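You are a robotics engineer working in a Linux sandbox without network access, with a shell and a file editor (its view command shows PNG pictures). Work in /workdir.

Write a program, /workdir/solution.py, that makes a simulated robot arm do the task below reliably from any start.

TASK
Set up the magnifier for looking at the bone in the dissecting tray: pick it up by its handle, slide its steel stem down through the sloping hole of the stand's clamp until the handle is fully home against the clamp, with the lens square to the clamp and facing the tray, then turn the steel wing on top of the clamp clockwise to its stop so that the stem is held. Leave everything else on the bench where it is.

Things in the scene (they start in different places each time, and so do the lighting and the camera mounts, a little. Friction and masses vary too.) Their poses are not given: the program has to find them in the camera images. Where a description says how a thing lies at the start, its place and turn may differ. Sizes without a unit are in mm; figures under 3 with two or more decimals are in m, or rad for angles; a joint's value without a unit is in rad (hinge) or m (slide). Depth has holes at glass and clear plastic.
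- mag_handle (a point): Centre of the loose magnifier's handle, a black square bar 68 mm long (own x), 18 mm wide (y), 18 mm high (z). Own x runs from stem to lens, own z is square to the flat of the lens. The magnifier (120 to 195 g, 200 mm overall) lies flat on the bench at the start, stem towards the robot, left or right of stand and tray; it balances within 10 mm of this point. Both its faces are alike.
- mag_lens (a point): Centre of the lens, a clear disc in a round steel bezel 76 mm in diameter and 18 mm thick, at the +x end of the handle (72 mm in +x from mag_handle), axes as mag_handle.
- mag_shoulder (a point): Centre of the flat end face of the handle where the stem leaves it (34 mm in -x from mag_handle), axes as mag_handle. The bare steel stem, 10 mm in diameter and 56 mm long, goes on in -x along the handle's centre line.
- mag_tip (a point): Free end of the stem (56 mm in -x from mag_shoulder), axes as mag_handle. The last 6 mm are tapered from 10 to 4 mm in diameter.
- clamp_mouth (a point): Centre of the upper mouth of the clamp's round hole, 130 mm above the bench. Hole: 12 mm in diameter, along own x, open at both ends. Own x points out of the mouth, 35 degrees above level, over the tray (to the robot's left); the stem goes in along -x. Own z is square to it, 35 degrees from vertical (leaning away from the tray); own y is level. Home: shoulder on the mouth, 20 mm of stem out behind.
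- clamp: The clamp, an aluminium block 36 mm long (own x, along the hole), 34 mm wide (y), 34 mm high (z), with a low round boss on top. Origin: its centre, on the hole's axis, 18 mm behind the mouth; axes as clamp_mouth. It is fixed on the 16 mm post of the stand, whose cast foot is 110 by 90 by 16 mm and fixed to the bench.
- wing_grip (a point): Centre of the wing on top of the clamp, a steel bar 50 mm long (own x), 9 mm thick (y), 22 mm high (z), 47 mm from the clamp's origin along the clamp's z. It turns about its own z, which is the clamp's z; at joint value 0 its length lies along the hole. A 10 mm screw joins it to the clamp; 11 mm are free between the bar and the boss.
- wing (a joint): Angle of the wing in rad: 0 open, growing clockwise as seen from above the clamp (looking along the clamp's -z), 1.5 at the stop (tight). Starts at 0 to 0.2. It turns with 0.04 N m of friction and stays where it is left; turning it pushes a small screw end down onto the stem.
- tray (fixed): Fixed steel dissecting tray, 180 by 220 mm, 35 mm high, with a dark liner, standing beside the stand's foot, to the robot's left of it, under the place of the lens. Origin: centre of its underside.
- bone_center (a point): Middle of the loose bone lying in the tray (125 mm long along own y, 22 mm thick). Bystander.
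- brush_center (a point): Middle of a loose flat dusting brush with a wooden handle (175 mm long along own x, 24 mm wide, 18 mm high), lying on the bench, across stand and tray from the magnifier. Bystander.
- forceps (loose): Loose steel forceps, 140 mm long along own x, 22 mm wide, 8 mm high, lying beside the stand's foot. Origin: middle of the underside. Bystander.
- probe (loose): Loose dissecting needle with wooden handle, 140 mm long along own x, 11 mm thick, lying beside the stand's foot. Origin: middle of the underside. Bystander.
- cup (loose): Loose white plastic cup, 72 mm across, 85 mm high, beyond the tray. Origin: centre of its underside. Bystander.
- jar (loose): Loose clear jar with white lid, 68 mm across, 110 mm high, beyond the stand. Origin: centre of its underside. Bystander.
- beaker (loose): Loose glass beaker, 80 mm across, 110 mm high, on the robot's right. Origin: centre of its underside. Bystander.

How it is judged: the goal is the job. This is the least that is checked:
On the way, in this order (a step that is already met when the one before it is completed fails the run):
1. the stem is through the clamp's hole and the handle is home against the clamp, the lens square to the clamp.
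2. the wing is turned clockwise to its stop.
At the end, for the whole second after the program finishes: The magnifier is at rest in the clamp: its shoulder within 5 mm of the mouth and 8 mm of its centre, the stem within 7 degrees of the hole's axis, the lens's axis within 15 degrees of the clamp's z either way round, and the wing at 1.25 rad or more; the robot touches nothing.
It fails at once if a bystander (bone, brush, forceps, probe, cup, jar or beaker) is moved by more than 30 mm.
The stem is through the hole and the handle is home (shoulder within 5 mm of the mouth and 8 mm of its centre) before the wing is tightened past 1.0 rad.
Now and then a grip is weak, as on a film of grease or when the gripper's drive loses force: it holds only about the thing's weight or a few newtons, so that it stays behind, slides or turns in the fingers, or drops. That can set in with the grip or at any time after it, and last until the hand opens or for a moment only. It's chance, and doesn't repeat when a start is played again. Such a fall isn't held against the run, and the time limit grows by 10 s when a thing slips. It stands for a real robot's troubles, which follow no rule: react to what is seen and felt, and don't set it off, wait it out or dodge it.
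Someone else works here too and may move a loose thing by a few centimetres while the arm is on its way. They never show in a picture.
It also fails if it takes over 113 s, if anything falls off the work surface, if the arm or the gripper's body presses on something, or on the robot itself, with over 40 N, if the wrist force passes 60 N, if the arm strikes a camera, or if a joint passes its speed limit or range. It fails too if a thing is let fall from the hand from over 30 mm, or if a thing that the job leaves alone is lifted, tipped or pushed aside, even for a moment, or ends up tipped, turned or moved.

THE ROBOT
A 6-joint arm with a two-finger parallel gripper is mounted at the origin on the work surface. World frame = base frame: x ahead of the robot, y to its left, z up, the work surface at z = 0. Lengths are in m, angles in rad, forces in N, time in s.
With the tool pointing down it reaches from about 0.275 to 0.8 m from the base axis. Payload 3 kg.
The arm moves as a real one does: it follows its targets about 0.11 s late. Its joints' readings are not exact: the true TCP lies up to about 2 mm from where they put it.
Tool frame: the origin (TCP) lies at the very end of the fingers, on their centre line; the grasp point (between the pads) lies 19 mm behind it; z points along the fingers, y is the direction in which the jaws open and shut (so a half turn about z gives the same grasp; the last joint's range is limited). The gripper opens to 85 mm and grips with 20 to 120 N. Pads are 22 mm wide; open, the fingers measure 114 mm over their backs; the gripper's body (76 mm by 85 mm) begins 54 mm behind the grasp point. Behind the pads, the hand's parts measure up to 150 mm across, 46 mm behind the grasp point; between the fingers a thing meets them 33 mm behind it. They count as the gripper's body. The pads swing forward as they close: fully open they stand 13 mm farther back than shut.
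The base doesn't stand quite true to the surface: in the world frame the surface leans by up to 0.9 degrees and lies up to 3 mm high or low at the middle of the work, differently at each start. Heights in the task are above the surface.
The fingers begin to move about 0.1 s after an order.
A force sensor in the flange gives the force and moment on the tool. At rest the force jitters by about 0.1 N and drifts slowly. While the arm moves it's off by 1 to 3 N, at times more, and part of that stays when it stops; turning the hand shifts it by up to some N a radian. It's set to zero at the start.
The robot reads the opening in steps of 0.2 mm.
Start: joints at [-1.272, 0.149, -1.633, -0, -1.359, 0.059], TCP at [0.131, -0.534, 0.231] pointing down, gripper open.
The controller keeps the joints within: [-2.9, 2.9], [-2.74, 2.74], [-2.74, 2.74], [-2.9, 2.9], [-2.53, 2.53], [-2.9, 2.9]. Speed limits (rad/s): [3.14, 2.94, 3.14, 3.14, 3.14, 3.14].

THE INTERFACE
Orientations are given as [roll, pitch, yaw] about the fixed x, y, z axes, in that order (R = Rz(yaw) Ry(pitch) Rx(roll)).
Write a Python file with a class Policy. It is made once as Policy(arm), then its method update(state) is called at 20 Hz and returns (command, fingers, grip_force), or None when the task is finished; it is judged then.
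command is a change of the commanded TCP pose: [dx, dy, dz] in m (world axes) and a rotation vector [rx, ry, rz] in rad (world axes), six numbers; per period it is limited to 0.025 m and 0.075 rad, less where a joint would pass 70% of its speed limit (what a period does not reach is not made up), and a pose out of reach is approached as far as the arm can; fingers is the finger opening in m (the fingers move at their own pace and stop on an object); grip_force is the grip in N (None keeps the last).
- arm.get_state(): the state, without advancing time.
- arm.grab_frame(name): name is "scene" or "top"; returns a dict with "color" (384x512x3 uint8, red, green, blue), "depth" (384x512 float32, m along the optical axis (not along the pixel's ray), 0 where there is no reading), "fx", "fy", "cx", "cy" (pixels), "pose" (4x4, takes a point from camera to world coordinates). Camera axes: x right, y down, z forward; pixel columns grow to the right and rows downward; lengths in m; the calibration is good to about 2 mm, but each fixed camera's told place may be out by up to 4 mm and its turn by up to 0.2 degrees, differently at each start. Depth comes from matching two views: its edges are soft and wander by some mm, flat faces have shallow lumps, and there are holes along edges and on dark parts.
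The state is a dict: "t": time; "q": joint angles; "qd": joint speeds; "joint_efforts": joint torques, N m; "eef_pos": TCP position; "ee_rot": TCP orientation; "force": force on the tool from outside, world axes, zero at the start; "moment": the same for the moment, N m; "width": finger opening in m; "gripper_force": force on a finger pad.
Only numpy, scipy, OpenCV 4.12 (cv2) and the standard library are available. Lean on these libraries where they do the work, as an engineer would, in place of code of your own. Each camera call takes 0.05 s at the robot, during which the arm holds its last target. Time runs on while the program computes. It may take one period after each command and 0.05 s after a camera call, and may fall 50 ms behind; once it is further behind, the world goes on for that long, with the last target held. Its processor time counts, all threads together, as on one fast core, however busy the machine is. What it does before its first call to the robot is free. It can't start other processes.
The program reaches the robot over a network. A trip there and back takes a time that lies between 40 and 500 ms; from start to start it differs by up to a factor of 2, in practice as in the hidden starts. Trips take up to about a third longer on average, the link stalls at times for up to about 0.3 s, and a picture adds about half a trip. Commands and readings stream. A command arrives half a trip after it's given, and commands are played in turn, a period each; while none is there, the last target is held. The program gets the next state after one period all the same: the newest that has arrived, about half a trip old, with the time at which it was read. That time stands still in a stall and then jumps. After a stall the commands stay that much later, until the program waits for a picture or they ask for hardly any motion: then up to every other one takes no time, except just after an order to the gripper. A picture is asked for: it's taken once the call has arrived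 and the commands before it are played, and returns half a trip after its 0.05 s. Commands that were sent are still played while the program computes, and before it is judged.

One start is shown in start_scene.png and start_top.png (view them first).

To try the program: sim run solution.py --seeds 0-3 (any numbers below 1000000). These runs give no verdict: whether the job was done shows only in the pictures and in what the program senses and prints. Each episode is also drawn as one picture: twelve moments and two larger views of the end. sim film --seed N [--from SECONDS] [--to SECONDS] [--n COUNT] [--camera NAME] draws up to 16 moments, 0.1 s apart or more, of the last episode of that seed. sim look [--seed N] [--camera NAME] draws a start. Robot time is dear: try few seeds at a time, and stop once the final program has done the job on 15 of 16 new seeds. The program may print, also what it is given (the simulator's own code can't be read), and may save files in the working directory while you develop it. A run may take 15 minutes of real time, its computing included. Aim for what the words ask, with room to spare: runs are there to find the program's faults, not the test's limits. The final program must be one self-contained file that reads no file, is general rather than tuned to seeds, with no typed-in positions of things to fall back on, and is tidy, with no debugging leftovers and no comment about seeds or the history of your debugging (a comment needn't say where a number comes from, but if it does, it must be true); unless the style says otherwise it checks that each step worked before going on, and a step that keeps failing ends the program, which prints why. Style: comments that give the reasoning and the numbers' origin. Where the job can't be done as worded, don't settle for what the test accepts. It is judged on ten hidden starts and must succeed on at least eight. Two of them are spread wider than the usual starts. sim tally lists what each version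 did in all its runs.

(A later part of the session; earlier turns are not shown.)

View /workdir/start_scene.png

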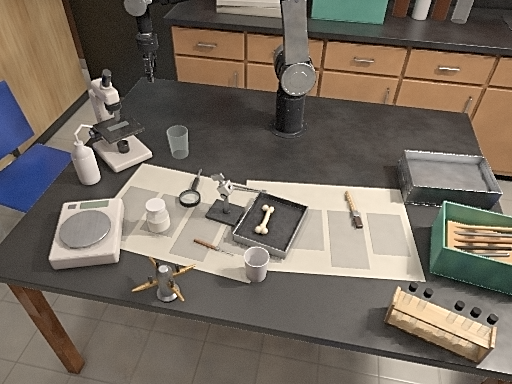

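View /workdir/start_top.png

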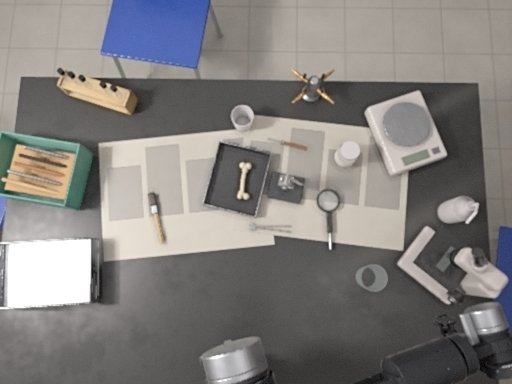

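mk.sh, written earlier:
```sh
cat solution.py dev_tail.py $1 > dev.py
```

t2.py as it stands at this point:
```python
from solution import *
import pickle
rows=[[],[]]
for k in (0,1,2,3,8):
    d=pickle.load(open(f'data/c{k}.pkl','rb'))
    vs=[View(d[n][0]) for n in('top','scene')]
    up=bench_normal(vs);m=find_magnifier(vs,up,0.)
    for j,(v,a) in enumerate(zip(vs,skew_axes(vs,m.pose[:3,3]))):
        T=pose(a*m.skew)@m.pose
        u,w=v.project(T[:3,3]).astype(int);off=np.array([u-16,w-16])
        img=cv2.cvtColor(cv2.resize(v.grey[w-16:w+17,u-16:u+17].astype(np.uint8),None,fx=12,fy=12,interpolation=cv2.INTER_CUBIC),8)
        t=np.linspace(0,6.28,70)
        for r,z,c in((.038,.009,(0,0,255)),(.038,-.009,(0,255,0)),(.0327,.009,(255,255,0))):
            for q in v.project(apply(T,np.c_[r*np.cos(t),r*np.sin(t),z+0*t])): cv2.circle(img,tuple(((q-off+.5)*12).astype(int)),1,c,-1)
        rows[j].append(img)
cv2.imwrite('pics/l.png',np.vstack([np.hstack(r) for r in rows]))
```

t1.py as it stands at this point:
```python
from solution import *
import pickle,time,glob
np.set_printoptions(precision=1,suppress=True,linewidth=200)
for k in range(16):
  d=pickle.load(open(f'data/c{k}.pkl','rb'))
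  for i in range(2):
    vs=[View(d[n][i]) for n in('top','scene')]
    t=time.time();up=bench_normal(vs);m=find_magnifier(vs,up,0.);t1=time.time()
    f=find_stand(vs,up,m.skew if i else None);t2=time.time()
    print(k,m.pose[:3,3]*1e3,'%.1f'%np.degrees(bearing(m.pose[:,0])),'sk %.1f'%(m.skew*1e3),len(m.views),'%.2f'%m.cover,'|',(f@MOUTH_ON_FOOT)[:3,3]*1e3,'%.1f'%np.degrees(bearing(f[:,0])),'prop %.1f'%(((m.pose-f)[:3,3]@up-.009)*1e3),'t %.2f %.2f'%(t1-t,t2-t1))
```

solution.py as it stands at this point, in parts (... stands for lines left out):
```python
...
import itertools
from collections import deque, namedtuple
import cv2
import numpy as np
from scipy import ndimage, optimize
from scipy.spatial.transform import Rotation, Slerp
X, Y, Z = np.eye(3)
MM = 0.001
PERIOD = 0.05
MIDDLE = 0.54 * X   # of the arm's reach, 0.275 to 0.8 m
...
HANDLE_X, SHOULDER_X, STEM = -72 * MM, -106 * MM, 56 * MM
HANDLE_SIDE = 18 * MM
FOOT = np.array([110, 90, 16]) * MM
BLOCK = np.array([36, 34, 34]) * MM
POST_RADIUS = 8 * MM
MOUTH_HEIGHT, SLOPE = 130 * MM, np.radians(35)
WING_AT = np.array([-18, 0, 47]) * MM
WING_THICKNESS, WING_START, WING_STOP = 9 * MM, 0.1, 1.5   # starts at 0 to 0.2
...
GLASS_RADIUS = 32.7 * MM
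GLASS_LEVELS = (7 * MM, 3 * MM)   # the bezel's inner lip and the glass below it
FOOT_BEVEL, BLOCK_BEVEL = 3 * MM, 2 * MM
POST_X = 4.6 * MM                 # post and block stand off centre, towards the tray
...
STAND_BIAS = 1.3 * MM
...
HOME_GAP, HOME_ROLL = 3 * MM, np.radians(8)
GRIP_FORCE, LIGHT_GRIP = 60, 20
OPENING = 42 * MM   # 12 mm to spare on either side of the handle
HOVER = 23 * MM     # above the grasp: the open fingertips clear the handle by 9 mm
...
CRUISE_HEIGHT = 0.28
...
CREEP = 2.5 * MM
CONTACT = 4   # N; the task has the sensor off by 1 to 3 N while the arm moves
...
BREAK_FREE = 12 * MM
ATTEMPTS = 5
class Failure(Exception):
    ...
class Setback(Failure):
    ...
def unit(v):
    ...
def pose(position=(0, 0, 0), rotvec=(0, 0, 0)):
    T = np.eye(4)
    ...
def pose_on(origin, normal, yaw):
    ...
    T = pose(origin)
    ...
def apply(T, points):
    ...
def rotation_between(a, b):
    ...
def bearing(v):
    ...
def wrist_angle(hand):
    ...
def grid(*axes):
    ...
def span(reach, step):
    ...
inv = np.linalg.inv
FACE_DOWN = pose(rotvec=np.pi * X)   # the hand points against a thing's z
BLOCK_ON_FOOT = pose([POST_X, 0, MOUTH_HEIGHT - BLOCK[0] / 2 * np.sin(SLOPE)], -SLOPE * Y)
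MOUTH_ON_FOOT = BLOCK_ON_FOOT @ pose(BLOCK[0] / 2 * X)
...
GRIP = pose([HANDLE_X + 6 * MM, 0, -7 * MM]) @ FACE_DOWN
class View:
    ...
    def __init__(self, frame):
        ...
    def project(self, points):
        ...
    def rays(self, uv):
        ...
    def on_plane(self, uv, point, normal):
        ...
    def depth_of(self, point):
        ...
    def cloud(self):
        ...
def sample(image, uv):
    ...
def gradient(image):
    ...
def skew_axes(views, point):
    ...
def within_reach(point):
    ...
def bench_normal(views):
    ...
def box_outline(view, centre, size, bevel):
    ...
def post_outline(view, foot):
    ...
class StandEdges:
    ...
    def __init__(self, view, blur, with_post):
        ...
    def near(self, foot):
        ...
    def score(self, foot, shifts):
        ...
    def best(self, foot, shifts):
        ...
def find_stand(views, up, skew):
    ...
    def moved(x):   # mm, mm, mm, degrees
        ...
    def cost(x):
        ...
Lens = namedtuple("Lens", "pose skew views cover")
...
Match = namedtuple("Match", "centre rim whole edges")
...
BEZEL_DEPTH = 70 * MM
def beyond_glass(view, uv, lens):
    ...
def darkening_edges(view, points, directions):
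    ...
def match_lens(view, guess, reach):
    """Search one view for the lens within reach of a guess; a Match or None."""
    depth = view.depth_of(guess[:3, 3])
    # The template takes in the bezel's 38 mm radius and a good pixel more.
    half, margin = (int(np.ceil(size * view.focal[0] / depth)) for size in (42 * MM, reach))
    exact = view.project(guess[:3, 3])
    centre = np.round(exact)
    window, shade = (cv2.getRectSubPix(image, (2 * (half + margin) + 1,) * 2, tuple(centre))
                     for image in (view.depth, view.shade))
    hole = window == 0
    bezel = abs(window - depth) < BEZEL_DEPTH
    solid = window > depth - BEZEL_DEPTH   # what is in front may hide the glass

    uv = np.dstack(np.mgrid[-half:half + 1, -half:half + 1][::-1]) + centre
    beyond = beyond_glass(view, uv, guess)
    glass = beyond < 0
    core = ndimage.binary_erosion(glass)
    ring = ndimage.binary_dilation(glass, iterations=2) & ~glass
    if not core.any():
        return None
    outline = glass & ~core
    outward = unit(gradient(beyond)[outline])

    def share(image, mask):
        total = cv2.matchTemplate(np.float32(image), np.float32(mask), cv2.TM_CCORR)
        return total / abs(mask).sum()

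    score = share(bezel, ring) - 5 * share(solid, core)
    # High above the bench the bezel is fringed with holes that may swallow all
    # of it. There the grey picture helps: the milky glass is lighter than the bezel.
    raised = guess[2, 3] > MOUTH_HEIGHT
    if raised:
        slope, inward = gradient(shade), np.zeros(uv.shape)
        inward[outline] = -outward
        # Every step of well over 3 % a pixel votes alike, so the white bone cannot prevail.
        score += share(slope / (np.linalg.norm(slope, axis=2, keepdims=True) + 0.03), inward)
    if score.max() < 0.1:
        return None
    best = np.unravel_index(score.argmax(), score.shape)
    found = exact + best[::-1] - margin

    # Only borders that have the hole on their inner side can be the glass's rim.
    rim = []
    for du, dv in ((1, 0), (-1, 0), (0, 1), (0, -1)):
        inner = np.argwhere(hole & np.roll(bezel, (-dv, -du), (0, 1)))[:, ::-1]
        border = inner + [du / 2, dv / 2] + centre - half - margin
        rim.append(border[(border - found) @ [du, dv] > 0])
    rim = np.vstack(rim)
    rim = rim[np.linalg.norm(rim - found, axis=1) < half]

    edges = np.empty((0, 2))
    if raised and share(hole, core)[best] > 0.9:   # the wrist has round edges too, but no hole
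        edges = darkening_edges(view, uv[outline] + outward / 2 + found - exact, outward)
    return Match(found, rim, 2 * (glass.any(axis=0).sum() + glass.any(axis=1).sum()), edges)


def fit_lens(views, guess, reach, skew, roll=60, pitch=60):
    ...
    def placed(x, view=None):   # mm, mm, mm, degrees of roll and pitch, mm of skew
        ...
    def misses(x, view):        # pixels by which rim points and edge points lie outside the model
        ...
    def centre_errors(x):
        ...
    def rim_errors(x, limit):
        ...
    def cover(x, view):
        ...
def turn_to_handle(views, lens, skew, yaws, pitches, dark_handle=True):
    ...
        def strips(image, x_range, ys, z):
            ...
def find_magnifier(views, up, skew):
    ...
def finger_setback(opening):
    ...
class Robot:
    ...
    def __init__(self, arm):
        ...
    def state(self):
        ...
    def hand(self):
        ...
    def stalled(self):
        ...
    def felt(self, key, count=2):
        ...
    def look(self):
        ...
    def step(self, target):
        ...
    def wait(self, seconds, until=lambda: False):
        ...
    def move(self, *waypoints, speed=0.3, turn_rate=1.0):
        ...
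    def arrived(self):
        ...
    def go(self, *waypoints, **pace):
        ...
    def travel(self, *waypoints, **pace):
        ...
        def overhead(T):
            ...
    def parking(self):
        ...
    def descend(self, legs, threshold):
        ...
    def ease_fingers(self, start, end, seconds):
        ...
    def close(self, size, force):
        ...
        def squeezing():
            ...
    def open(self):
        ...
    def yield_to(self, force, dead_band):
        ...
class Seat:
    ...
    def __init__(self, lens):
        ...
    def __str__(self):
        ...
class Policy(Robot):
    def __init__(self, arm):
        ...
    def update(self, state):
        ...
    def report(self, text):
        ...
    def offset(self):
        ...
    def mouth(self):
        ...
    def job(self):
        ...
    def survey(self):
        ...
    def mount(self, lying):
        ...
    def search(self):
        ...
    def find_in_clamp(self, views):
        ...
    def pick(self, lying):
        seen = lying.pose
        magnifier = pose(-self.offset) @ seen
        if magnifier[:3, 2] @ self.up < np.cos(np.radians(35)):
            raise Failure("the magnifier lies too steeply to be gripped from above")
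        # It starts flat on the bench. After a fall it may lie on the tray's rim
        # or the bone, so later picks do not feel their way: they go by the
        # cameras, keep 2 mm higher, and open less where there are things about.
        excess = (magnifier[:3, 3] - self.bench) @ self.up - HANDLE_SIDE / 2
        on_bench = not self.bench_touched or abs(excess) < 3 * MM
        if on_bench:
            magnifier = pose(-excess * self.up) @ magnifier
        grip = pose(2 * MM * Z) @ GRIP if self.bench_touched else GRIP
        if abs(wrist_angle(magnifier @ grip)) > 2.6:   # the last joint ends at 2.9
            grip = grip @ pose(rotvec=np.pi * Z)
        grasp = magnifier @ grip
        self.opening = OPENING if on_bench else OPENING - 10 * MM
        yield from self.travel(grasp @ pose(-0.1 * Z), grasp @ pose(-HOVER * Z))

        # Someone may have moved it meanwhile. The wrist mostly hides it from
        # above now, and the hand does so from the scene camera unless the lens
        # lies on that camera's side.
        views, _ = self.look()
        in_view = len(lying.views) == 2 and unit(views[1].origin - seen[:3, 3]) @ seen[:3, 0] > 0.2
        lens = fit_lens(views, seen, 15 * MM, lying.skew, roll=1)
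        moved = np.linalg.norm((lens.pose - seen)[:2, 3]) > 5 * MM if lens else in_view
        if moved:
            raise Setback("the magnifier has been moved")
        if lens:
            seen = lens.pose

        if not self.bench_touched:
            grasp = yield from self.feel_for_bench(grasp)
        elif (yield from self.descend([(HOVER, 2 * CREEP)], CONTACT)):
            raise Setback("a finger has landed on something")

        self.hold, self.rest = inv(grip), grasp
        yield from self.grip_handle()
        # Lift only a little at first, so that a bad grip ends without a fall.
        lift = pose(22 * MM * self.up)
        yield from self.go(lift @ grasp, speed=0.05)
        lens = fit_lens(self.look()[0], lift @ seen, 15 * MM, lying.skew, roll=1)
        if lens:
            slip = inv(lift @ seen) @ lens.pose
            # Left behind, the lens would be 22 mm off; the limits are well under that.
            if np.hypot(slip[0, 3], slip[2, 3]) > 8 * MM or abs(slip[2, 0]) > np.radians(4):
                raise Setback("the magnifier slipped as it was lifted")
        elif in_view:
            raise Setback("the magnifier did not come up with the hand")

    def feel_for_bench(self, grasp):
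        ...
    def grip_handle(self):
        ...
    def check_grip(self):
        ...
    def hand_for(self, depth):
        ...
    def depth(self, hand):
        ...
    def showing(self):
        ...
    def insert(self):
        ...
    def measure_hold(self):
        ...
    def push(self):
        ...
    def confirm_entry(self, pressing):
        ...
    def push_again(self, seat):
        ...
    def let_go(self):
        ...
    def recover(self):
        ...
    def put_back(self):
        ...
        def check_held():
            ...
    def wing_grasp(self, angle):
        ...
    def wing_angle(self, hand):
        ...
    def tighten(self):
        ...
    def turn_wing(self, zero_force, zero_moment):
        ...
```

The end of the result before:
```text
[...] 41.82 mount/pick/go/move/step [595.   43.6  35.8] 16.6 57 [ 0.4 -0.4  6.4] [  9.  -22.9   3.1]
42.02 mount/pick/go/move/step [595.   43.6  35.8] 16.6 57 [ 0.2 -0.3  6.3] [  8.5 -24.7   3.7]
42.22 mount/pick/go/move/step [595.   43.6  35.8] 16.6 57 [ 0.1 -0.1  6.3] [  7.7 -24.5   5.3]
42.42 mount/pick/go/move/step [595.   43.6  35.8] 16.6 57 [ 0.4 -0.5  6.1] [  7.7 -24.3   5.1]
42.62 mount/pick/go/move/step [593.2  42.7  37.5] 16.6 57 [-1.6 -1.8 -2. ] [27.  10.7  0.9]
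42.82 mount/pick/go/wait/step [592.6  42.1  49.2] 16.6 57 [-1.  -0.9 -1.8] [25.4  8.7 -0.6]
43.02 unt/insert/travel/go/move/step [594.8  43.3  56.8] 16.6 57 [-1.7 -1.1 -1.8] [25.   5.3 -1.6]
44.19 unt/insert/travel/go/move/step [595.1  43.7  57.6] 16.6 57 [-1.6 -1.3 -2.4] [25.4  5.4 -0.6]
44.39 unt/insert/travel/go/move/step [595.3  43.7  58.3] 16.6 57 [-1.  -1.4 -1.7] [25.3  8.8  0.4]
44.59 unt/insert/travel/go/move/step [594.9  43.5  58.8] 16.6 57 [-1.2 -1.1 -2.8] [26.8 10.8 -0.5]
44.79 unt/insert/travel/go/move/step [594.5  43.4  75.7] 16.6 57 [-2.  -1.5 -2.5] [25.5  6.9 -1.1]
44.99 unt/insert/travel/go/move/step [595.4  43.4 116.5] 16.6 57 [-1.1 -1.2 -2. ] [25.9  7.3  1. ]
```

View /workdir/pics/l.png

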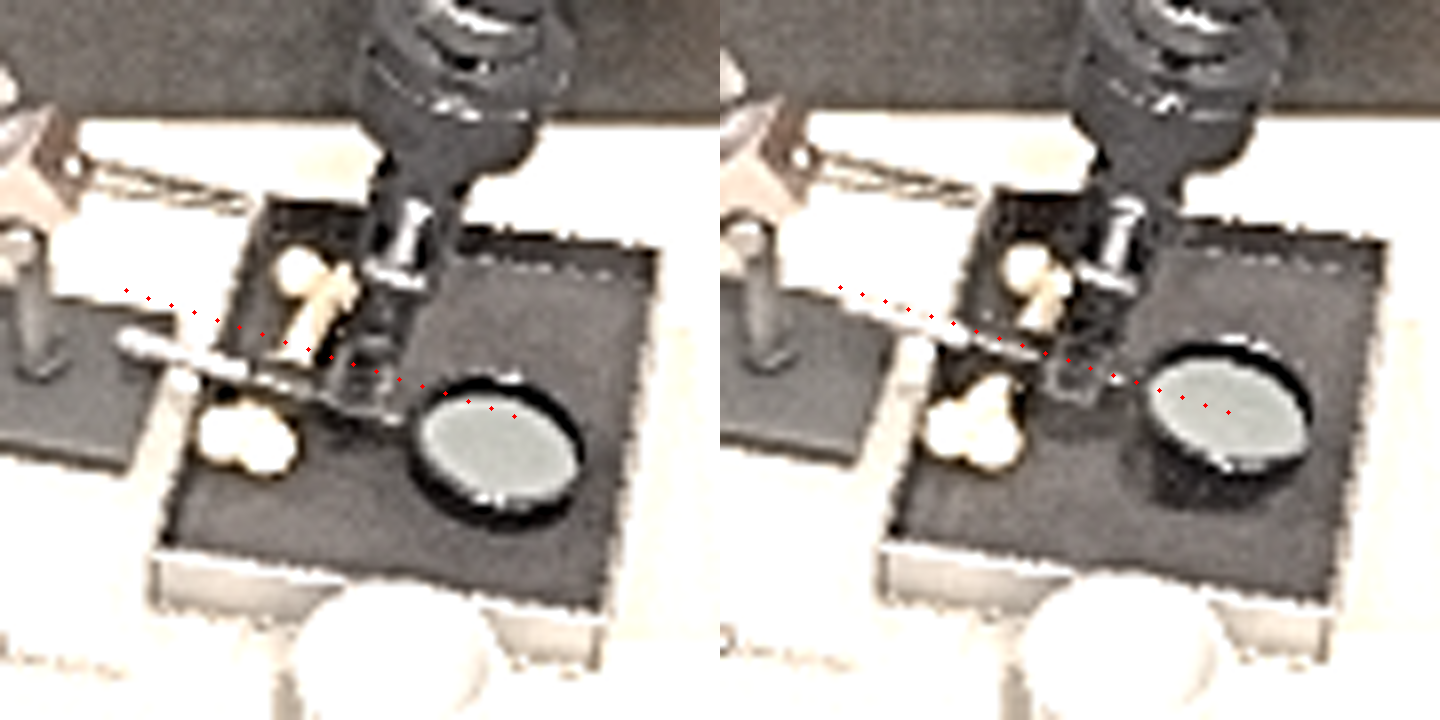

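```bash
cd /workdir && python3 - <<'E'
s=open('solution.py').read()
def rep(a,b,n=1):
    global s
    assert s.count(a)==n,(a,s.count(a))
    s=s.replace(a,b)
rep('''        if magnifier[:3, 2] @ self.up < np.cos(np.radians(35)):
''','''        tilt = np.degrees(np.arccos(min(magnifier[:3, 2] @ self.up, 1)))
        if tilt > 35:
''')
rep('''        # or the bone, so later picks do not feel their way: they go by the
        # cameras, keep 2 mm higher, and open less where there are things about.
''','''        # or the bone, so later picks do not feel their way: they go by the
        # cameras, open less where there are things about, and keep 2 mm higher
        # unless the handle is propped up and has room beneath it.
''')
rep('GRIP if self.bench_touched else GRIP','GRIP if self.bench_touched and tilt < 3 else GRIP')
open('solution.py','w').write(s)
E
sh mk.sh; sim run dev.py --seeds 103
```

```text
seed 103: ran (70.59 s, 1.19 s of it while the program computed)
  peaks (forces smoothed over 0.04 s; joint_speed as a share of its limit): {'wrist_N': 21.77, 'joint_speed': 0.25}; upsets: ['magnifier was moved 18 mm at 4.9 s']
  printed:
      7.6 s: the magnifier has been moved
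       hold slide [ 3.7 -0.   3.4] droop 0.0 offset [ 0.5 -0.   1.4] skew 4.3 bench [ 533.4 -332.4   -2.7]
       push t=52.5 depth 57.7 True off-axis [ 2.  -0.7] Fmin [-0.9 -0.9 -5.2] Fmax [17.6  8.6  3.6]
       seat lens [105.4   1.9  -9.3] gap -0.5 roll -0.0 droop 3.0
     67.7 s: the wing's stop was felt at 1.54 rad
       seat lens [104.9   1.8  -6.9] gap -1.1 roll -0.5 droop 1.5
     69.0 s: done: shoulder -1.1 mm from the mouth, lens -0.5 degrees from square
    /workdir/logs/r287310_25024.pkl
seed 103 drawn, picture: /workdir/pics/film_58_103.png
1 run
```

```bash
cd /workdir && sim run solution.py --seeds 104-107
```

```text
seed 104: ran (53.71 s, 0.74 s of it while the program computed)
  peaks (forces smoothed over 0.04 s; joint_speed as a share of its limit): {'wrist_N': 20.8, 'joint_speed': 0.24}
  printed:
     51.4 s: the wing's stop was felt at 1.54 rad
     52.3 s: done: shoulder 0.2 mm from the mouth, lens 0.7 degrees from square
seed 105: ran (68.6 s, 0.63 s of it while the program computed)
  peaks (forces smoothed over 0.04 s; joint_speed as a share of its limit): {'wrist_N': 32.5, 'joint_speed': 0.27}; upsets: ['magnifier was moved 29 mm at 5.2 s']
  printed:
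      7.8 s: the magnifier has been moved
     65.7 s: the wing's stop was felt at 1.53 rad
     67.1 s: done: shoulder 0.1 mm from the mouth, lens -0.0 degrees from square
seed 106: ran (59.66 s, 0.78 s of it while the program computed)
  peaks (forces smoothed over 0.04 s; joint_speed as a share of its limit): {'wrist_N': 21.23, 'joint_speed': 0.24}
  printed:
     56.7 s: the wing's stop was felt at 1.53 rad
     58.1 s: done: shoulder 0.6 mm from the mouth, lens 0.1 degrees from square
seed 107: ran (58.65 s, 0.6 s of it while the program computed)
  peaks (forces smoothed over 0.04 s; joint_speed as a share of its limit): {'wrist_N': 25.08, 'joint_speed': 0.47}
  printed:
     55.8 s: the wing's stop was felt at 1.55 rad
     57.1 s: done: shoulder 0.9 mm from the mouth, lens -0.4 degrees from square
seed 104 drawn, picture: /workdir/pics/film_62_104.png
seed 105 drawn, picture: /workdir/pics/film_62_105.png
seed 106 drawn, picture: /workdir/pics/film_62_106.png
seed 107 drawn, picture: /workdir/pics/film_62_107.png
4 run
```

```bash
cd /workdir && cat > ends.py <<'E'
import sys,glob,os,cv2,numpy as np
t=[]
for s in sys.argv[1:]:
    f=max(glob.glob(f'pics/film_*_{s}.png'),key=os.path.getmtime);im=cv2.imread(f)[675:]
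    r=np.hstack([im[90:340,120:480],im[110:360,740:1100]]);r=cv2.resize(r,None,fx=1.3,fy=1.3,interpolation=cv2.INTER_CUBIC)
    cv2.putText(r,s,(5,25),0,.8,(0,255,255),2);t.append(r)
cv2.imwrite('pics/l.png',np.vstack([np.hstack(t[i:i+2]) for i in range(0,len(t),2)]))
E
sim run solution.py --seeds 108-111; python3 ends.py 104 105 106 107 108 109 110 111
```

View /workdir/pics/l.png

```text
seed 108: ran (62.67 s, 1.14 s of it while the program computed)
  peaks (forces smoothed over 0.04 s; joint_speed as a share of its limit): {'wrist_N': 17.87, 'joint_speed': 0.29}; upsets: ['magnifier was moved 27 mm at 4.4 s']
  printed:
      6.7 s: the magnifier has been moved
     60.4 s: the wing's stop was felt at 1.53 rad
     61.2 s: done: shoulder 1.2 mm from the mouth, lens 1.8 degrees from square
seed 109: ran (56.03 s, 0.6 s of it while the program computed)
  peaks (forces smoothed over 0.04 s; joint_speed as a share of its limit): {'wrist_N': 15.82, 'joint_speed': 0.26}
  printed:
     53.6 s: the wing's stop was felt at 1.54 rad
     54.6 s: done: shoulder 1.2 mm from the mouth, lens 0.1 degrees from square
seed 110: ran (59.62 s, 0.62 s of it while the program computed)
  peaks (forces smoothed over 0.04 s; joint_speed as a share of its limit): {'wrist_N': 22.75, 'joint_speed': 0.46}
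  printed:
     56.7 s: the wing's stop was felt at 1.55 rad
     58.1 s: done: shoulder 0.2 mm from the mouth, lens 1.4 degrees from square
seed 111: ran (53.61 s, 0.79 s of it while the program computed)
  peaks (forces smoothed over 0.04 s; joint_speed as a share of its limit): {'wrist_N': 14.52, 'joint_speed': 0.26}
  printed:
     51.2 s: the wing's stop was felt at 1.53 rad
     52.2 s: done: shoulder 0.3 mm from the mouth, lens -0.2 degrees from square
seed 108 drawn, picture: /workdir/pics/film_66_108.png
seed 109 drawn, picture: /workdir/pics/film_66_109.png
seed 110 drawn, picture: /workdir/pics/film_66_110.png
seed 111 drawn, picture: /workdir/pics/film_66_111.png
4 run
```

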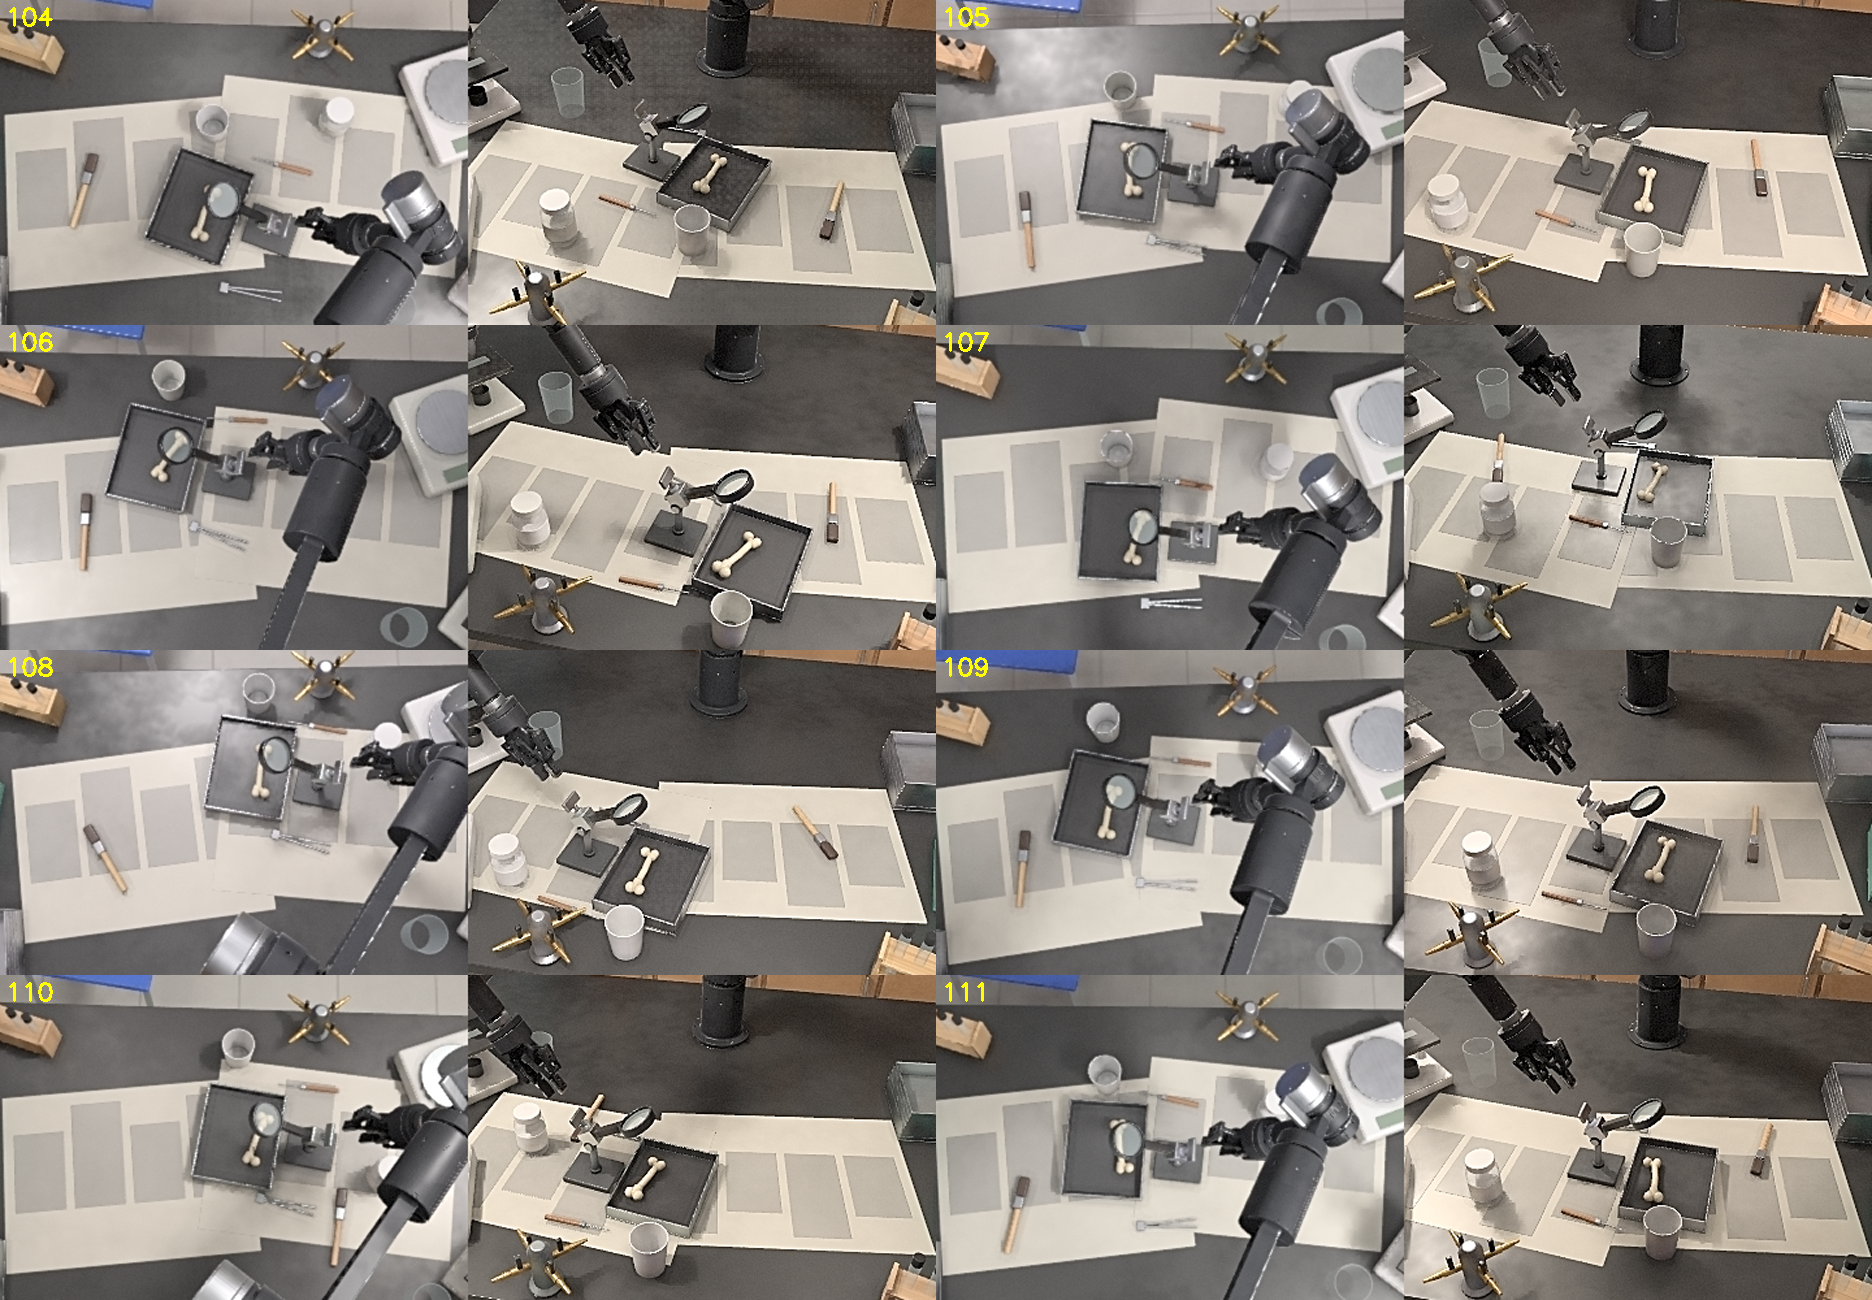

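```bash
cd /workdir && sim run solution.py --seeds 112-115
```

```text
seed 112: ran (64.28 s, 1.4 s of it while the program computed)
  peaks (forces smoothed over 0.04 s; joint_speed as a share of its limit): {'wrist_N': 15.95, 'joint_speed': 0.27}
  printed:
      7.0 s: the magnifier has been moved
     62.0 s: the wing's stop was felt at 1.54 rad
     62.9 s: done: shoulder 2.3 mm from the mouth, lens -0.9 degrees from square
seed 113: ran (54.28 s, 0.59 s of it while the program computed)
  peaks (forces smoothed over 0.04 s; joint_speed as a share of its limit): {'wrist_N': 19.8, 'joint_speed': 0.25}
  printed:
     51.7 s: the wing's stop was felt at 1.52 rad
     52.8 s: done: shoulder -0.9 mm from the mouth, lens -0.6 degrees from square
seed 114: ran (93.52 s, 1.98 s of it while the program computed)
  peaks (forces smoothed over 0.04 s; joint_speed as a share of its limit): {'wrist_N': 21.94, 'joint_speed': 0.27}
  printed:
      8.2 s: the magnifier has been moved
     19.1 s: the magnifier has been moved
     30.2 s: the magnifier has been moved
     90.5 s: the wing's stop was felt at 1.53 rad
     92.0 s: done: shoulder 2.0 mm from the mouth, lens -0.7 degrees from square
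seed 115: ran (58.48 s, 0.76 s of it while the program computed)
  peaks (forces smoothed over 0.04 s; joint_speed as a share of its limit): {'wrist_N': 25.16, 'joint_speed': 0.49}
  printed:
     55.6 s: the wing's stop was felt at 1.54 rad
     57.0 s: done: shoulder 2.2 mm from the mouth, lens 0.1 degrees from square
seed 112 drawn, picture: /workdir/pics/film_70_112.png
seed 113 drawn, picture: /workdir/pics/film_70_113.png
seed 114 drawn, picture: /workdir/pics/film_70_114.png
seed 115 drawn, picture: /workdir/pics/film_70_115.png
4 run
```

```bash
cd /workdir && cat > stop2.py <<'E'
_Q=Policy
class Policy(_Q):
    def recover(s): raise Failure('dev stop'); yield
    def feel_for_bench(s,g): raise Failure('dev stop: not moved'); yield
E
sh mk.sh stop2.py; sim run dev.py --seeds 112,114
cat > t15.py <<'E'
from solution import *
import pickle,sys
np.set_printoptions(precision=1,suppress=True,linewidth=200)
rows=[]
for fn in sys.argv[1:]:
    d=pickle.load(open(fn,'rb'));fr=d['fr']
    v0=[View(fr[j][1]) for j in(0,1)];v1=[View(fr[j][1]) for j in(2,3)]
    m=find_magnifier(v0,d['up'],0.);seen=m.pose
    l=fit_lens(v1,seen,.015,m.skew,roll=1)
    print(fn,seen[:3,3]*1e3,len(m.views),m.cover,m.skew,'dir',unit(v1[1].origin-seen[:3,3])@seen[:3,0],l and ((l.pose-seen)[:3,3]*1e3,[v1.index(v) for v in l.views],l.cover))
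    t=[]
    for j,v in enumerate(v0+v1):
        u,w=v.project(seen[:3,3]).astype(int);o=np.array([u-35,w-35])
        c=np.clip(fr[j][1]['color'][w-35:w+35,u-35:u+35,::-1]*1.2,0,255).astype(np.uint8);c[v.hole[w-35:w+35,u-35:u+35],0]=255
        c=cv2.resize(c,None,fx=6,fy=6,interpolation=0)
        a=np.linspace(0,6.28,30);p=np.c_[np.cos(a)*GLASS_RADIUS,np.sin(a)*GLASS_RADIUS,0*a+.007]
        for q in v.project(apply(seen,p)): cv2.circle(c,tuple(((q-o+.5)*6).astype(int)),2,(0,0,255),-1)
        t.append(c)
    rows.append(np.hstack(t))
cv2.imwrite('pics/l.png',np.vstack(rows))
E
python3 t15.py $(ls -t logs/*.pkl | head -2)
```

View /workdir/pics/l.png

```text
seed 112: ran (8.29 s, 0.55 s of it while the program computed)
  peaks (forces smoothed over 0.04 s; joint_speed as a share of its limit): {'wrist_N': 1.43, 'joint_speed': 0.27}
  printed:
      6.9 s: giving up: dev stop: not moved
    /workdir/logs/r297815_25381.pkl
seed 114: ran (9.91 s, 0.72 s of it while the program computed)
  peaks (forces smoothed over 0.04 s; joint_speed as a share of its limit): {'wrist_N': 1.37, 'joint_speed': 0.26}
  printed:
      8.4 s: the magnifier has been moved
      8.4 s: giving up: dev stop
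    /workdir/logs/r290180_25382.pkl
seed 112 drawn, picture: /workdir/pics/film_72_112.png
seed 114 drawn, picture: /workdir/pics/film_72_114.png
2 run
logs/r290180_25382.pkl [ 619.9 -348.4   17. ] 2 1.339527027027027 -0.005418595000379498 dir 0.6549953771129509 (array([ 9.8, -0. ,  0.1]), [1], np.float64(0.328125))
logs/r297815_25381.pkl [ 618.2 -361.4    7.3] 2 1.4481907894736843 0.0030184037546774727 dir 0.6809749069959592 (array([-0.2, -0.1, -0. ]), [1], np.float64(0.46774193548387094))
```

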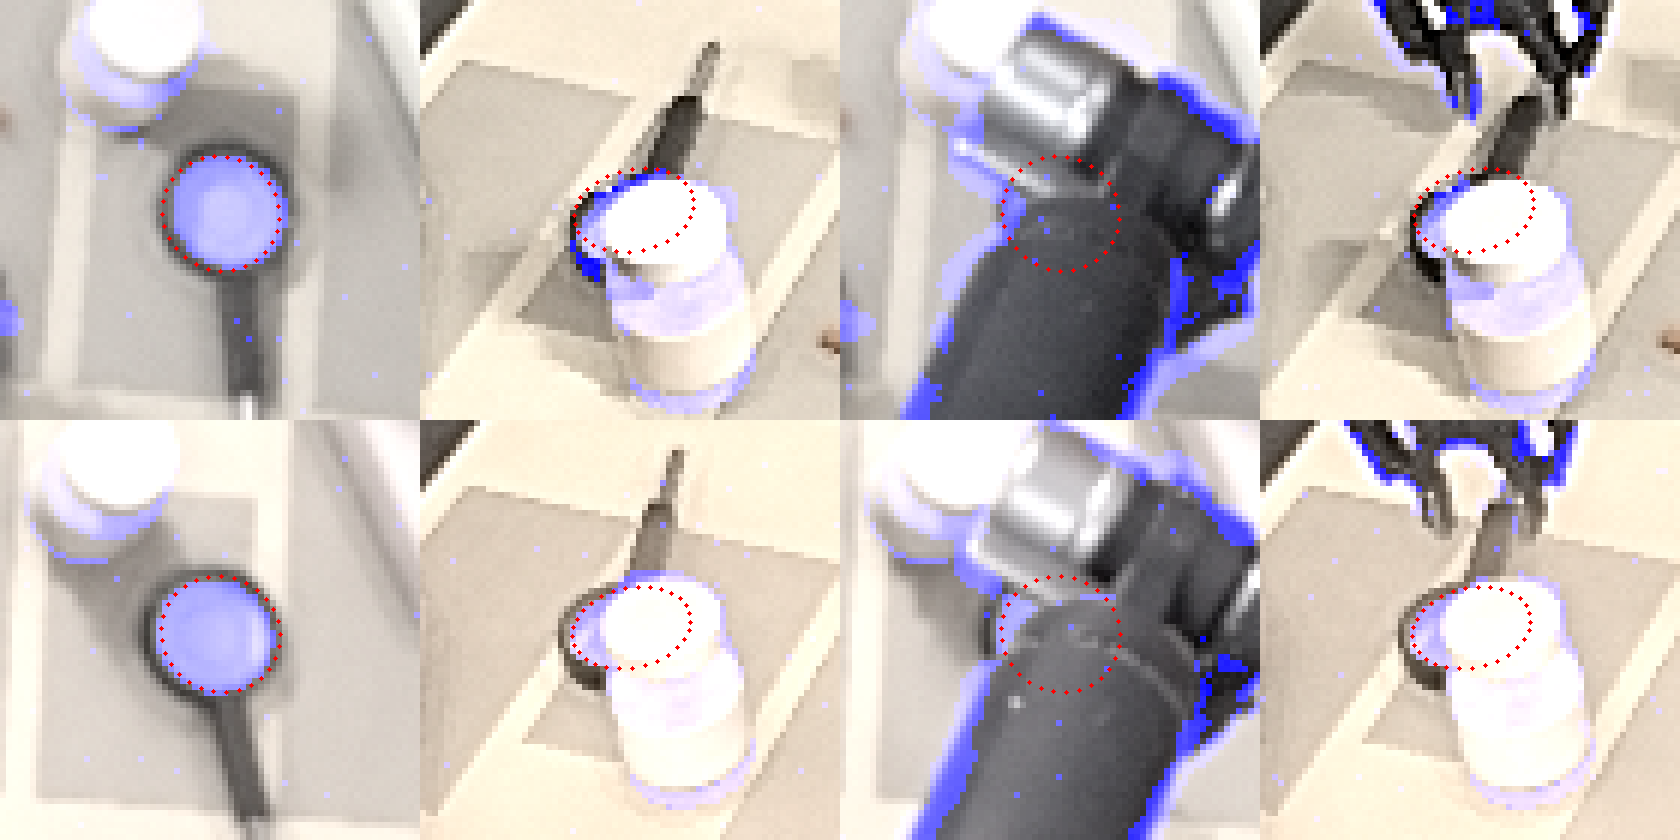

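```bash
cd /workdir && sed 's/^    found = exact + best\[::-1\] - margin/&; SH[view]=float(share(hole,core)[best])/; s/^BEZEL_DEPTH = .*/&; SH={}/' solution.py > v_sh.py && cat > t16.py <<'E'
import v_sh as S
from v_sh import *
import pickle,glob
np.set_printoptions(precision=1,suppress=True,linewidth=220)
rows=[]
for fn in sorted(glob.glob('logs/*.pkl')+glob.glob('old/*.pkl')):
    try: d=pickle.load(open(fn,'rb'));fr=d['fr'];d['foot'],d['up']
    except Exception as e: continue
    m=None
    for i in range(0,len(fr)-1,2):
        st=fr[i+1][2];vs=[View(fr[i+j][1]) for j in(0,1)];z=st['eef_pos'][2]
        if z>.22 and st['width']>.03:
            m=find_magnifier(vs,d['up'],0.)
            if m:
                for v,a in zip(vs,skew_axes(vs,m.pose[:3,3])): match_lens(v,pose(m.skew*a)@m.pose,.004)
                sh0=[S.SH.get(v,-1) for v in vs]
        elif m and z<.06 and st['width']>.03:
            l=fit_lens(vs,m.pose,.015,m.skew,roll=1)
            rows.append((sh0[1],'%s %.0f sight n%d share %.2f %.2f prop %.1f dir %.2f | hover share %.2f %.2f '%(fn[-17:-4],st['t'],len(m.views),*sh0,((m.pose-d['foot'])[:3,3]@d['up']-.009)*1e3,unit(vs[1].origin-m.pose[:3,3])@m.pose[:3,0],*[S.SH.get(v,-1) for v in vs])+str(l and ((l.pose-m.pose)[:2,3]*1e3,[vs.index(v) for v in l.views],round(float(l.cover),2)))))
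for r in sorted(rows): print(r[1])
for k in range(16):
    d=pickle.load(open(f'data/c{k}.pkl','rb'));vs=[View(d[n][0]) for n in('top','scene')];m=find_magnifier(vs,bench_normal(vs),0.)
    for v,a in zip(vs,skew_axes(vs,m.pose[:3,3])): match_lens(v,pose(m.skew*a)@m.pose,.004)
    print(k,len(m.views),[round(S.SH.get(v,-1),2) for v in vs],end='; ')
E
python3 t16.py
```

```text
r290180_25382 8 sight n2 share 1.00 0.31 prop 7.9 dir 0.65 | hover share -1.00 0.23 (array([ 9.8, -0. ]), [1], 0.33)
r297815_25381 7 sight n2 share 1.00 0.35 prop 0.5 dir 0.68 | hover share 0.14 0.35 (array([-0.2, -0.1]), [1], 0.47)
r287310_25024 18 sight n2 share 1.00 0.82 prop -1.9 dir 0.47 | hover share -1.00 0.81 (array([ 0.1, -0. ]), [1], 0.7)
r287310_24588 18 sight n2 share 1.00 0.82 prop -1.9 dir 0.47 | hover share -1.00 0.82 (array([-0.2, -0. ]), [1], 0.74)
r287310_24588 8 sight n2 share 1.00 0.93 prop -1.9 dir 0.47 | hover share -1.00 0.83 (array([  0.1, -17.7]), [1], 0.7)
r287310_25024 8 sight n2 share 1.00 0.93 prop -1.9 dir 0.47 | hover share -1.00 0.82 (array([ -0.2, -17.7]), [1], 0.68)
r264855_22207 8 sight n2 share 1.00 1.00 prop -0.9 dir 0.60 | hover share 0.65 1.00 (array([-0.1,  0.3]), [0, 1], 1.46)
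r274490_23683 17 sight n2 share 1.00 1.00 prop -0.9 dir 0.74 | hover share -1.00 1.00 (array([0.1, 0.1]), [1], 0.81)
r274490_23683 47 sight n2 share 1.00 1.00 prop 21.4 dir 0.03 | hover share 0.21 1.00 (array([0. , 0.3]), [1], 0.89)
r274490_23683 61 sight n2 share 1.00 1.00 prop 21.0 dir 0.05 | hover share -1.00 1.00 (array([-0. ,  0.2]), [1], 0.92)
r274490_23683 7 sight n2 share 1.00 1.00 prop -0.9 dir 0.73 | hover share 0.30 0.98 (array([-21.1,  15.8]), [1], 0.93)
r274490_23683 76 sight n2 share 1.00 1.00 prop 20.8 dir 0.03 | hover share -1.00 1.00 (array([-0.2,  0.2]), [1], 0.86)
r274490_24202 17 sight n2 share 1.00 1.00 prop -1.2 dir 0.74 | hover share -1.00 1.00 (array([-0.2, -0.1]), [1], 0.85)
r274490_24202 7 sight n2 share 1.00 1.00 prop -0.9 dir 0.73 | hover share 0.34 0.98 (array([-21.1,  15.8]), [1], 0.93)
r280559_22852 16 sight n2 share 1.00 1.00 prop -1.6 dir 0.69 | hover share -1.00 1.00 (array([0.1, 0.1]), [1], 0.97)
r280559_22852 51 sight n2 share 1.00 1.00 prop -1.5 dir 0.69 | hover share -1.00 1.00 (array([ 0.1, -0. ]), [1], 1.0)
r280559_22852 7 sight n2 share 1.00 1.00 prop -1.7 dir 0.69 | hover share -1.00 1.00 (array([19.3, -4.1]), [1], 1.0)
r282055_22039 16 sight n2 share 1.00 1.00 prop -1.3 dir 0.39 | hover share -1.00 1.00 (array([-0. , -0.1]), [1], 1.0)
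r282055_22039 7 sight n2 share 1.00 1.00 prop -1.6 dir 0.41 | hover share -1.00 1.00 (array([16.6, -9.6]), [1], 0.98)
r283659_22656 8 sight n2 share 1.00 1.00 prop -0.8 dir 0.70 | hover share -1.00 1.00 (array([0., 0.]), [1], 1.0)
r288433_22032 7 sight n2 share 1.00 1.00 prop -1.6 dir 0.53 | hover share -1.00 1.00 (array([0., 0.]), [1], 0.98)
r289272_22951 8 sight n2 share 1.00 1.00 prop -0.5 dir 0.49 | hover share 1.00 1.00 (array([-0. , -0.1]), [0, 1], 1.79)
r289272_23374 8 sight n2 share 1.00 1.00 prop -0.6 dir 0.49 | hover share 1.00 1.00 (array([-0. , -0.1]), [0, 1], 1.79)
r289272_24082 8 sight n2 share 1.00 1.00 prop -0.5 dir 0.49 | hover share 1.00 1.00 (array([-0. , -0.1]), [0, 1], 1.79)
r292525_22524 9 sight n2 share 1.00 1.00 prop 1.3 dir 0.46 | hover share 0.61 1.00 (array([ 0.2, -0.1]), [0, 1], 1.46)
r292749_22159 19 sight n2 share 1.00 1.00 prop 0.7 dir 0.51 | hover share 0.41 1.00 (array([-0.1, -0.2]), [0, 1], 1.33)
r292749_22159 9 sight n2 share 1.00 1.00 prop 0.9 dir 0.51 | hover share 0.10 0.94 (array([-12.5,  21.5]), [1], 0.97)
r293098_22150 7 sight n2 share 1.00 1.00 prop -1.1 dir 0.74 | hover share -1.00 1.00 (array([-0.,  0.]), [1], 1.0)
r296707_22228 19 sight n2 share 1.00 1.00 prop -0.5 dir 0.67 | hover share 0.84 1.00 (array([-0.1,  0.1]), [0, 1], 1.69)
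r296707_22228 9 sight n2 share 1.00 1.00 prop -0.8 dir 0.67 | hover share 0.84 1.00 (array([ 9. , 13.3]), [0, 1], 1.67)
r296707_22471 19 sight n2 share 1.00 1.00 prop 0.3 dir 0.67 | hover share 0.90 1.00 (array([-0.1,  0.1]), [0, 1], 1.7)
r296707_22471 9 sight n2 share 1.00 1.00 prop 0.1 dir 0.67 | hover share 0.84 1.00 (array([ 8.9, 13.3]), [0, 1], 1.67)
r296771_23581 37 sight n2 share 1.00 1.00 prop 11.2 dir 0.08 | hover share -1.00 1.00 (array([-0.1,  0. ]), [1], 0.97)
r296771_23581 52 sight n2 share 1.00 1.00 prop 11.2 dir 0.10 | hover share 0.17 1.00 (array([-0.2,  0.1]), [1], 0.89)
r296771_23581 8 sight n2 share 1.00 1.00 prop -3.6 dir 0.70 | hover share 0.82 1.00 (array([-0.2,  0.1]), [0, 1], 1.58)
r296771_23581 81 sight n2 share 1.00 1.00 prop 10.3 dir 0.11 | hover share -1.00 1.00 (array([-0. ,  0.1]), [1], 0.98)
r296771_24131 8 sight n2 share 1.00 1.00 prop -3.5 dir 0.70 | hover share 0.82 1.00 (array([-0.2,  0.1]), [0, 1], 1.58)
r300256_22545 8 sight n2 share 1.00 1.00 prop -1.3 dir 0.58 | hover share 0.57 1.00 (array([-0.3,  0. ]), [0, 1], 1.42)
r300256_23205 8 sight n2 share 1.00 1.00 prop -1.5 dir 0.58 | hover share 0.55 1.00 (array([-0.3,  0.1]), [0, 1], 1.4)
r300565_23450 18 sight n2 share 1.00 1.00 prop -0.7 dir 0.68 | hover share 0.99 1.00 (array([-0.1,  0.1]), [0, 1], 1.75)
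r300565_23450 8 sight n2 share 1.00 1.00 prop -0.8 dir 0.69 | hover share -1.00 -1.00 None
r301082_22171 8 sight n2 share 1.00 1.00 prop -2.7 dir 0.66 | hover share -1.00 1.00 (array([0.1, 0. ]), [1], 0.91)
r301082_22463 8 sight n2 share 1.00 1.00 prop -1.8 dir 0.66 | hover share -1.00 1.00 (array([0.1, 0. ]), [1], 0.91)
r301082_23205 8 sight n2 share 1.00 1.00 prop -1.8 dir 0.66 | hover share -1.00 1.00 (array([-0. , -0.1]), [1], 0.95)
r308116_22743 34 sight n2 share 1.00 1.00 prop 0.5 dir 0.65 | hover share 0.81 1.00 (array([-0.2,  0.2]), [0, 1], 1.66)
r308116_22743 9 sight n2 share 1.00 1.00 prop -0.2 dir 0.65 | hover share 0.77 1.00 (array([-0.2,  0.1]), [0, 1], 1.64)
r308160_22029 8 sight n2 share 1.00 1.00 prop -1.3 dir 0.66 | hover share 0.96 1.00 (array([ 0.1, -0. ]), [0, 1], 1.63)
r313413_22768 9 sight n2 share 1.00 1.00 prop 0.4 dir 0.62 | hover share 0.95 1.00 (array([-0.,  0.]), [0, 1], 1.61)
r317307_22465 15 sight n2 share 1.00 1.00 prop -1.4 dir 0.71 | hover share 0.21 1.00 (array([ 0.1, -0. ]), [1], 0.98)
r317307_22465 7 sight n2 share 1.00 1.00 prop -1.6 dir 0.70 | hover share 0.20 1.00 (array([-19. , -10.8]), [1], 0.97)
r319357_22197 30 sight n2 share 1.00 1.00 prop -0.3 dir 0.66 | hover share 1.00 1.00 (array([-0.1,  0. ]), [0, 1], 1.83)
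r319357_22197 9 sight n2 share 1.00 1.00 prop -0.2 dir 0.67 | hover share 1.00 1.00 (array([-0.,  0.]), [0, 1], 1.79)
r319357_22464 9 sight n2 share 1.00 1.00 prop 0.9 dir 0.67 | hover share 1.00 1.00 (array([-0., -0.]), [0, 1], 1.79)
r326015_23068 17 sight n2 share 1.00 1.00 prop 0.1 dir 0.72 | hover share 0.21 1.00 (array([-0.1, -0.1]), [1], 1.0)
r326015_23068 7 sight n2 share 1.00 1.00 prop 0.4 dir 0.71 | hover share -1.00 1.00 (array([-17.4, -26.8]), [1], 0.98)
r326015_23216 17 sight n2 share 1.00 1.00 prop 0.3 dir 0.72 | hover share -1.00 1.00 (array([ 0.2, -0. ]), [1], 0.98)
r326015_23216 7 sight n2 share 1.00 1.00 prop 0.4 dir 0.71 | hover share -1.00 1.00 (array([-17.6, -26.7]), [1], 0.98)
r335347_23716 35 sight n2 share 1.00 1.00 prop 30.5 dir 0.09 | hover share -1.00 1.00 (array([-0.1,  0.1]), [1], 0.92)
r335347_23716 77 sight n2 share 1.00 1.00 prop 31.1 dir 0.11 | hover share -1.00 1.00 (array([-0.2,  0.1]), [1], 0.97)
r335347_23716 8 sight n2 share 1.00 1.00 prop 0.5 dir 0.62 | hover share 0.75 1.00 (array([-0.2,  0.1]), [0, 1], 1.44)
r335347_24223 106 sight n2 share 1.00 1.00 prop 16.7 dir -0.04 | hover share 0.16 1.00 (array([0. , 0.1]), [1], 0.91)
r335347_24223 35 sight n2 share 1.00 1.00 prop 16.5 dir -0.06 | hover share 0.08 1.00 (array([-0.2,  0.4]), [1], 0.9)
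r335347_24223 71 sight n2 share 1.00 1.00 prop 16.7 dir -0.06 | hover share 0.19 1.00 (array([-0. ,  0.1]), [1], 0.89)
r335347_24223 8 sight n2 share 1.00 1.00 prop 0.6 dir 0.62 | hover share 0.76 1.00 (array([-0.2,  0.1]), [0, 1], 1.5)
0 2 [1.0, 1.0]; 1 2 [1.0, 1.0]; 2 2 [1.0, 1.0]; 3 2 [1.0, 1.0]; 4 2 [1.0, 1.0]; 5 2 [1.0, 1.0]; 6 2 [1.0, 1.0]; 7 2 [1.0, 1.0]; 8 2 [1.0, 1.0]; 9 2 [1.0, 1.0]; 10 2 [1.0, 1.0]; 11 2 [1.0, 1.0]; 12 2 [1.0, 1.0]; 13 2 [1.0, 1.0]; 14 2 [1.0, 1.0]; 15 2 [1.0, 1.0];
```

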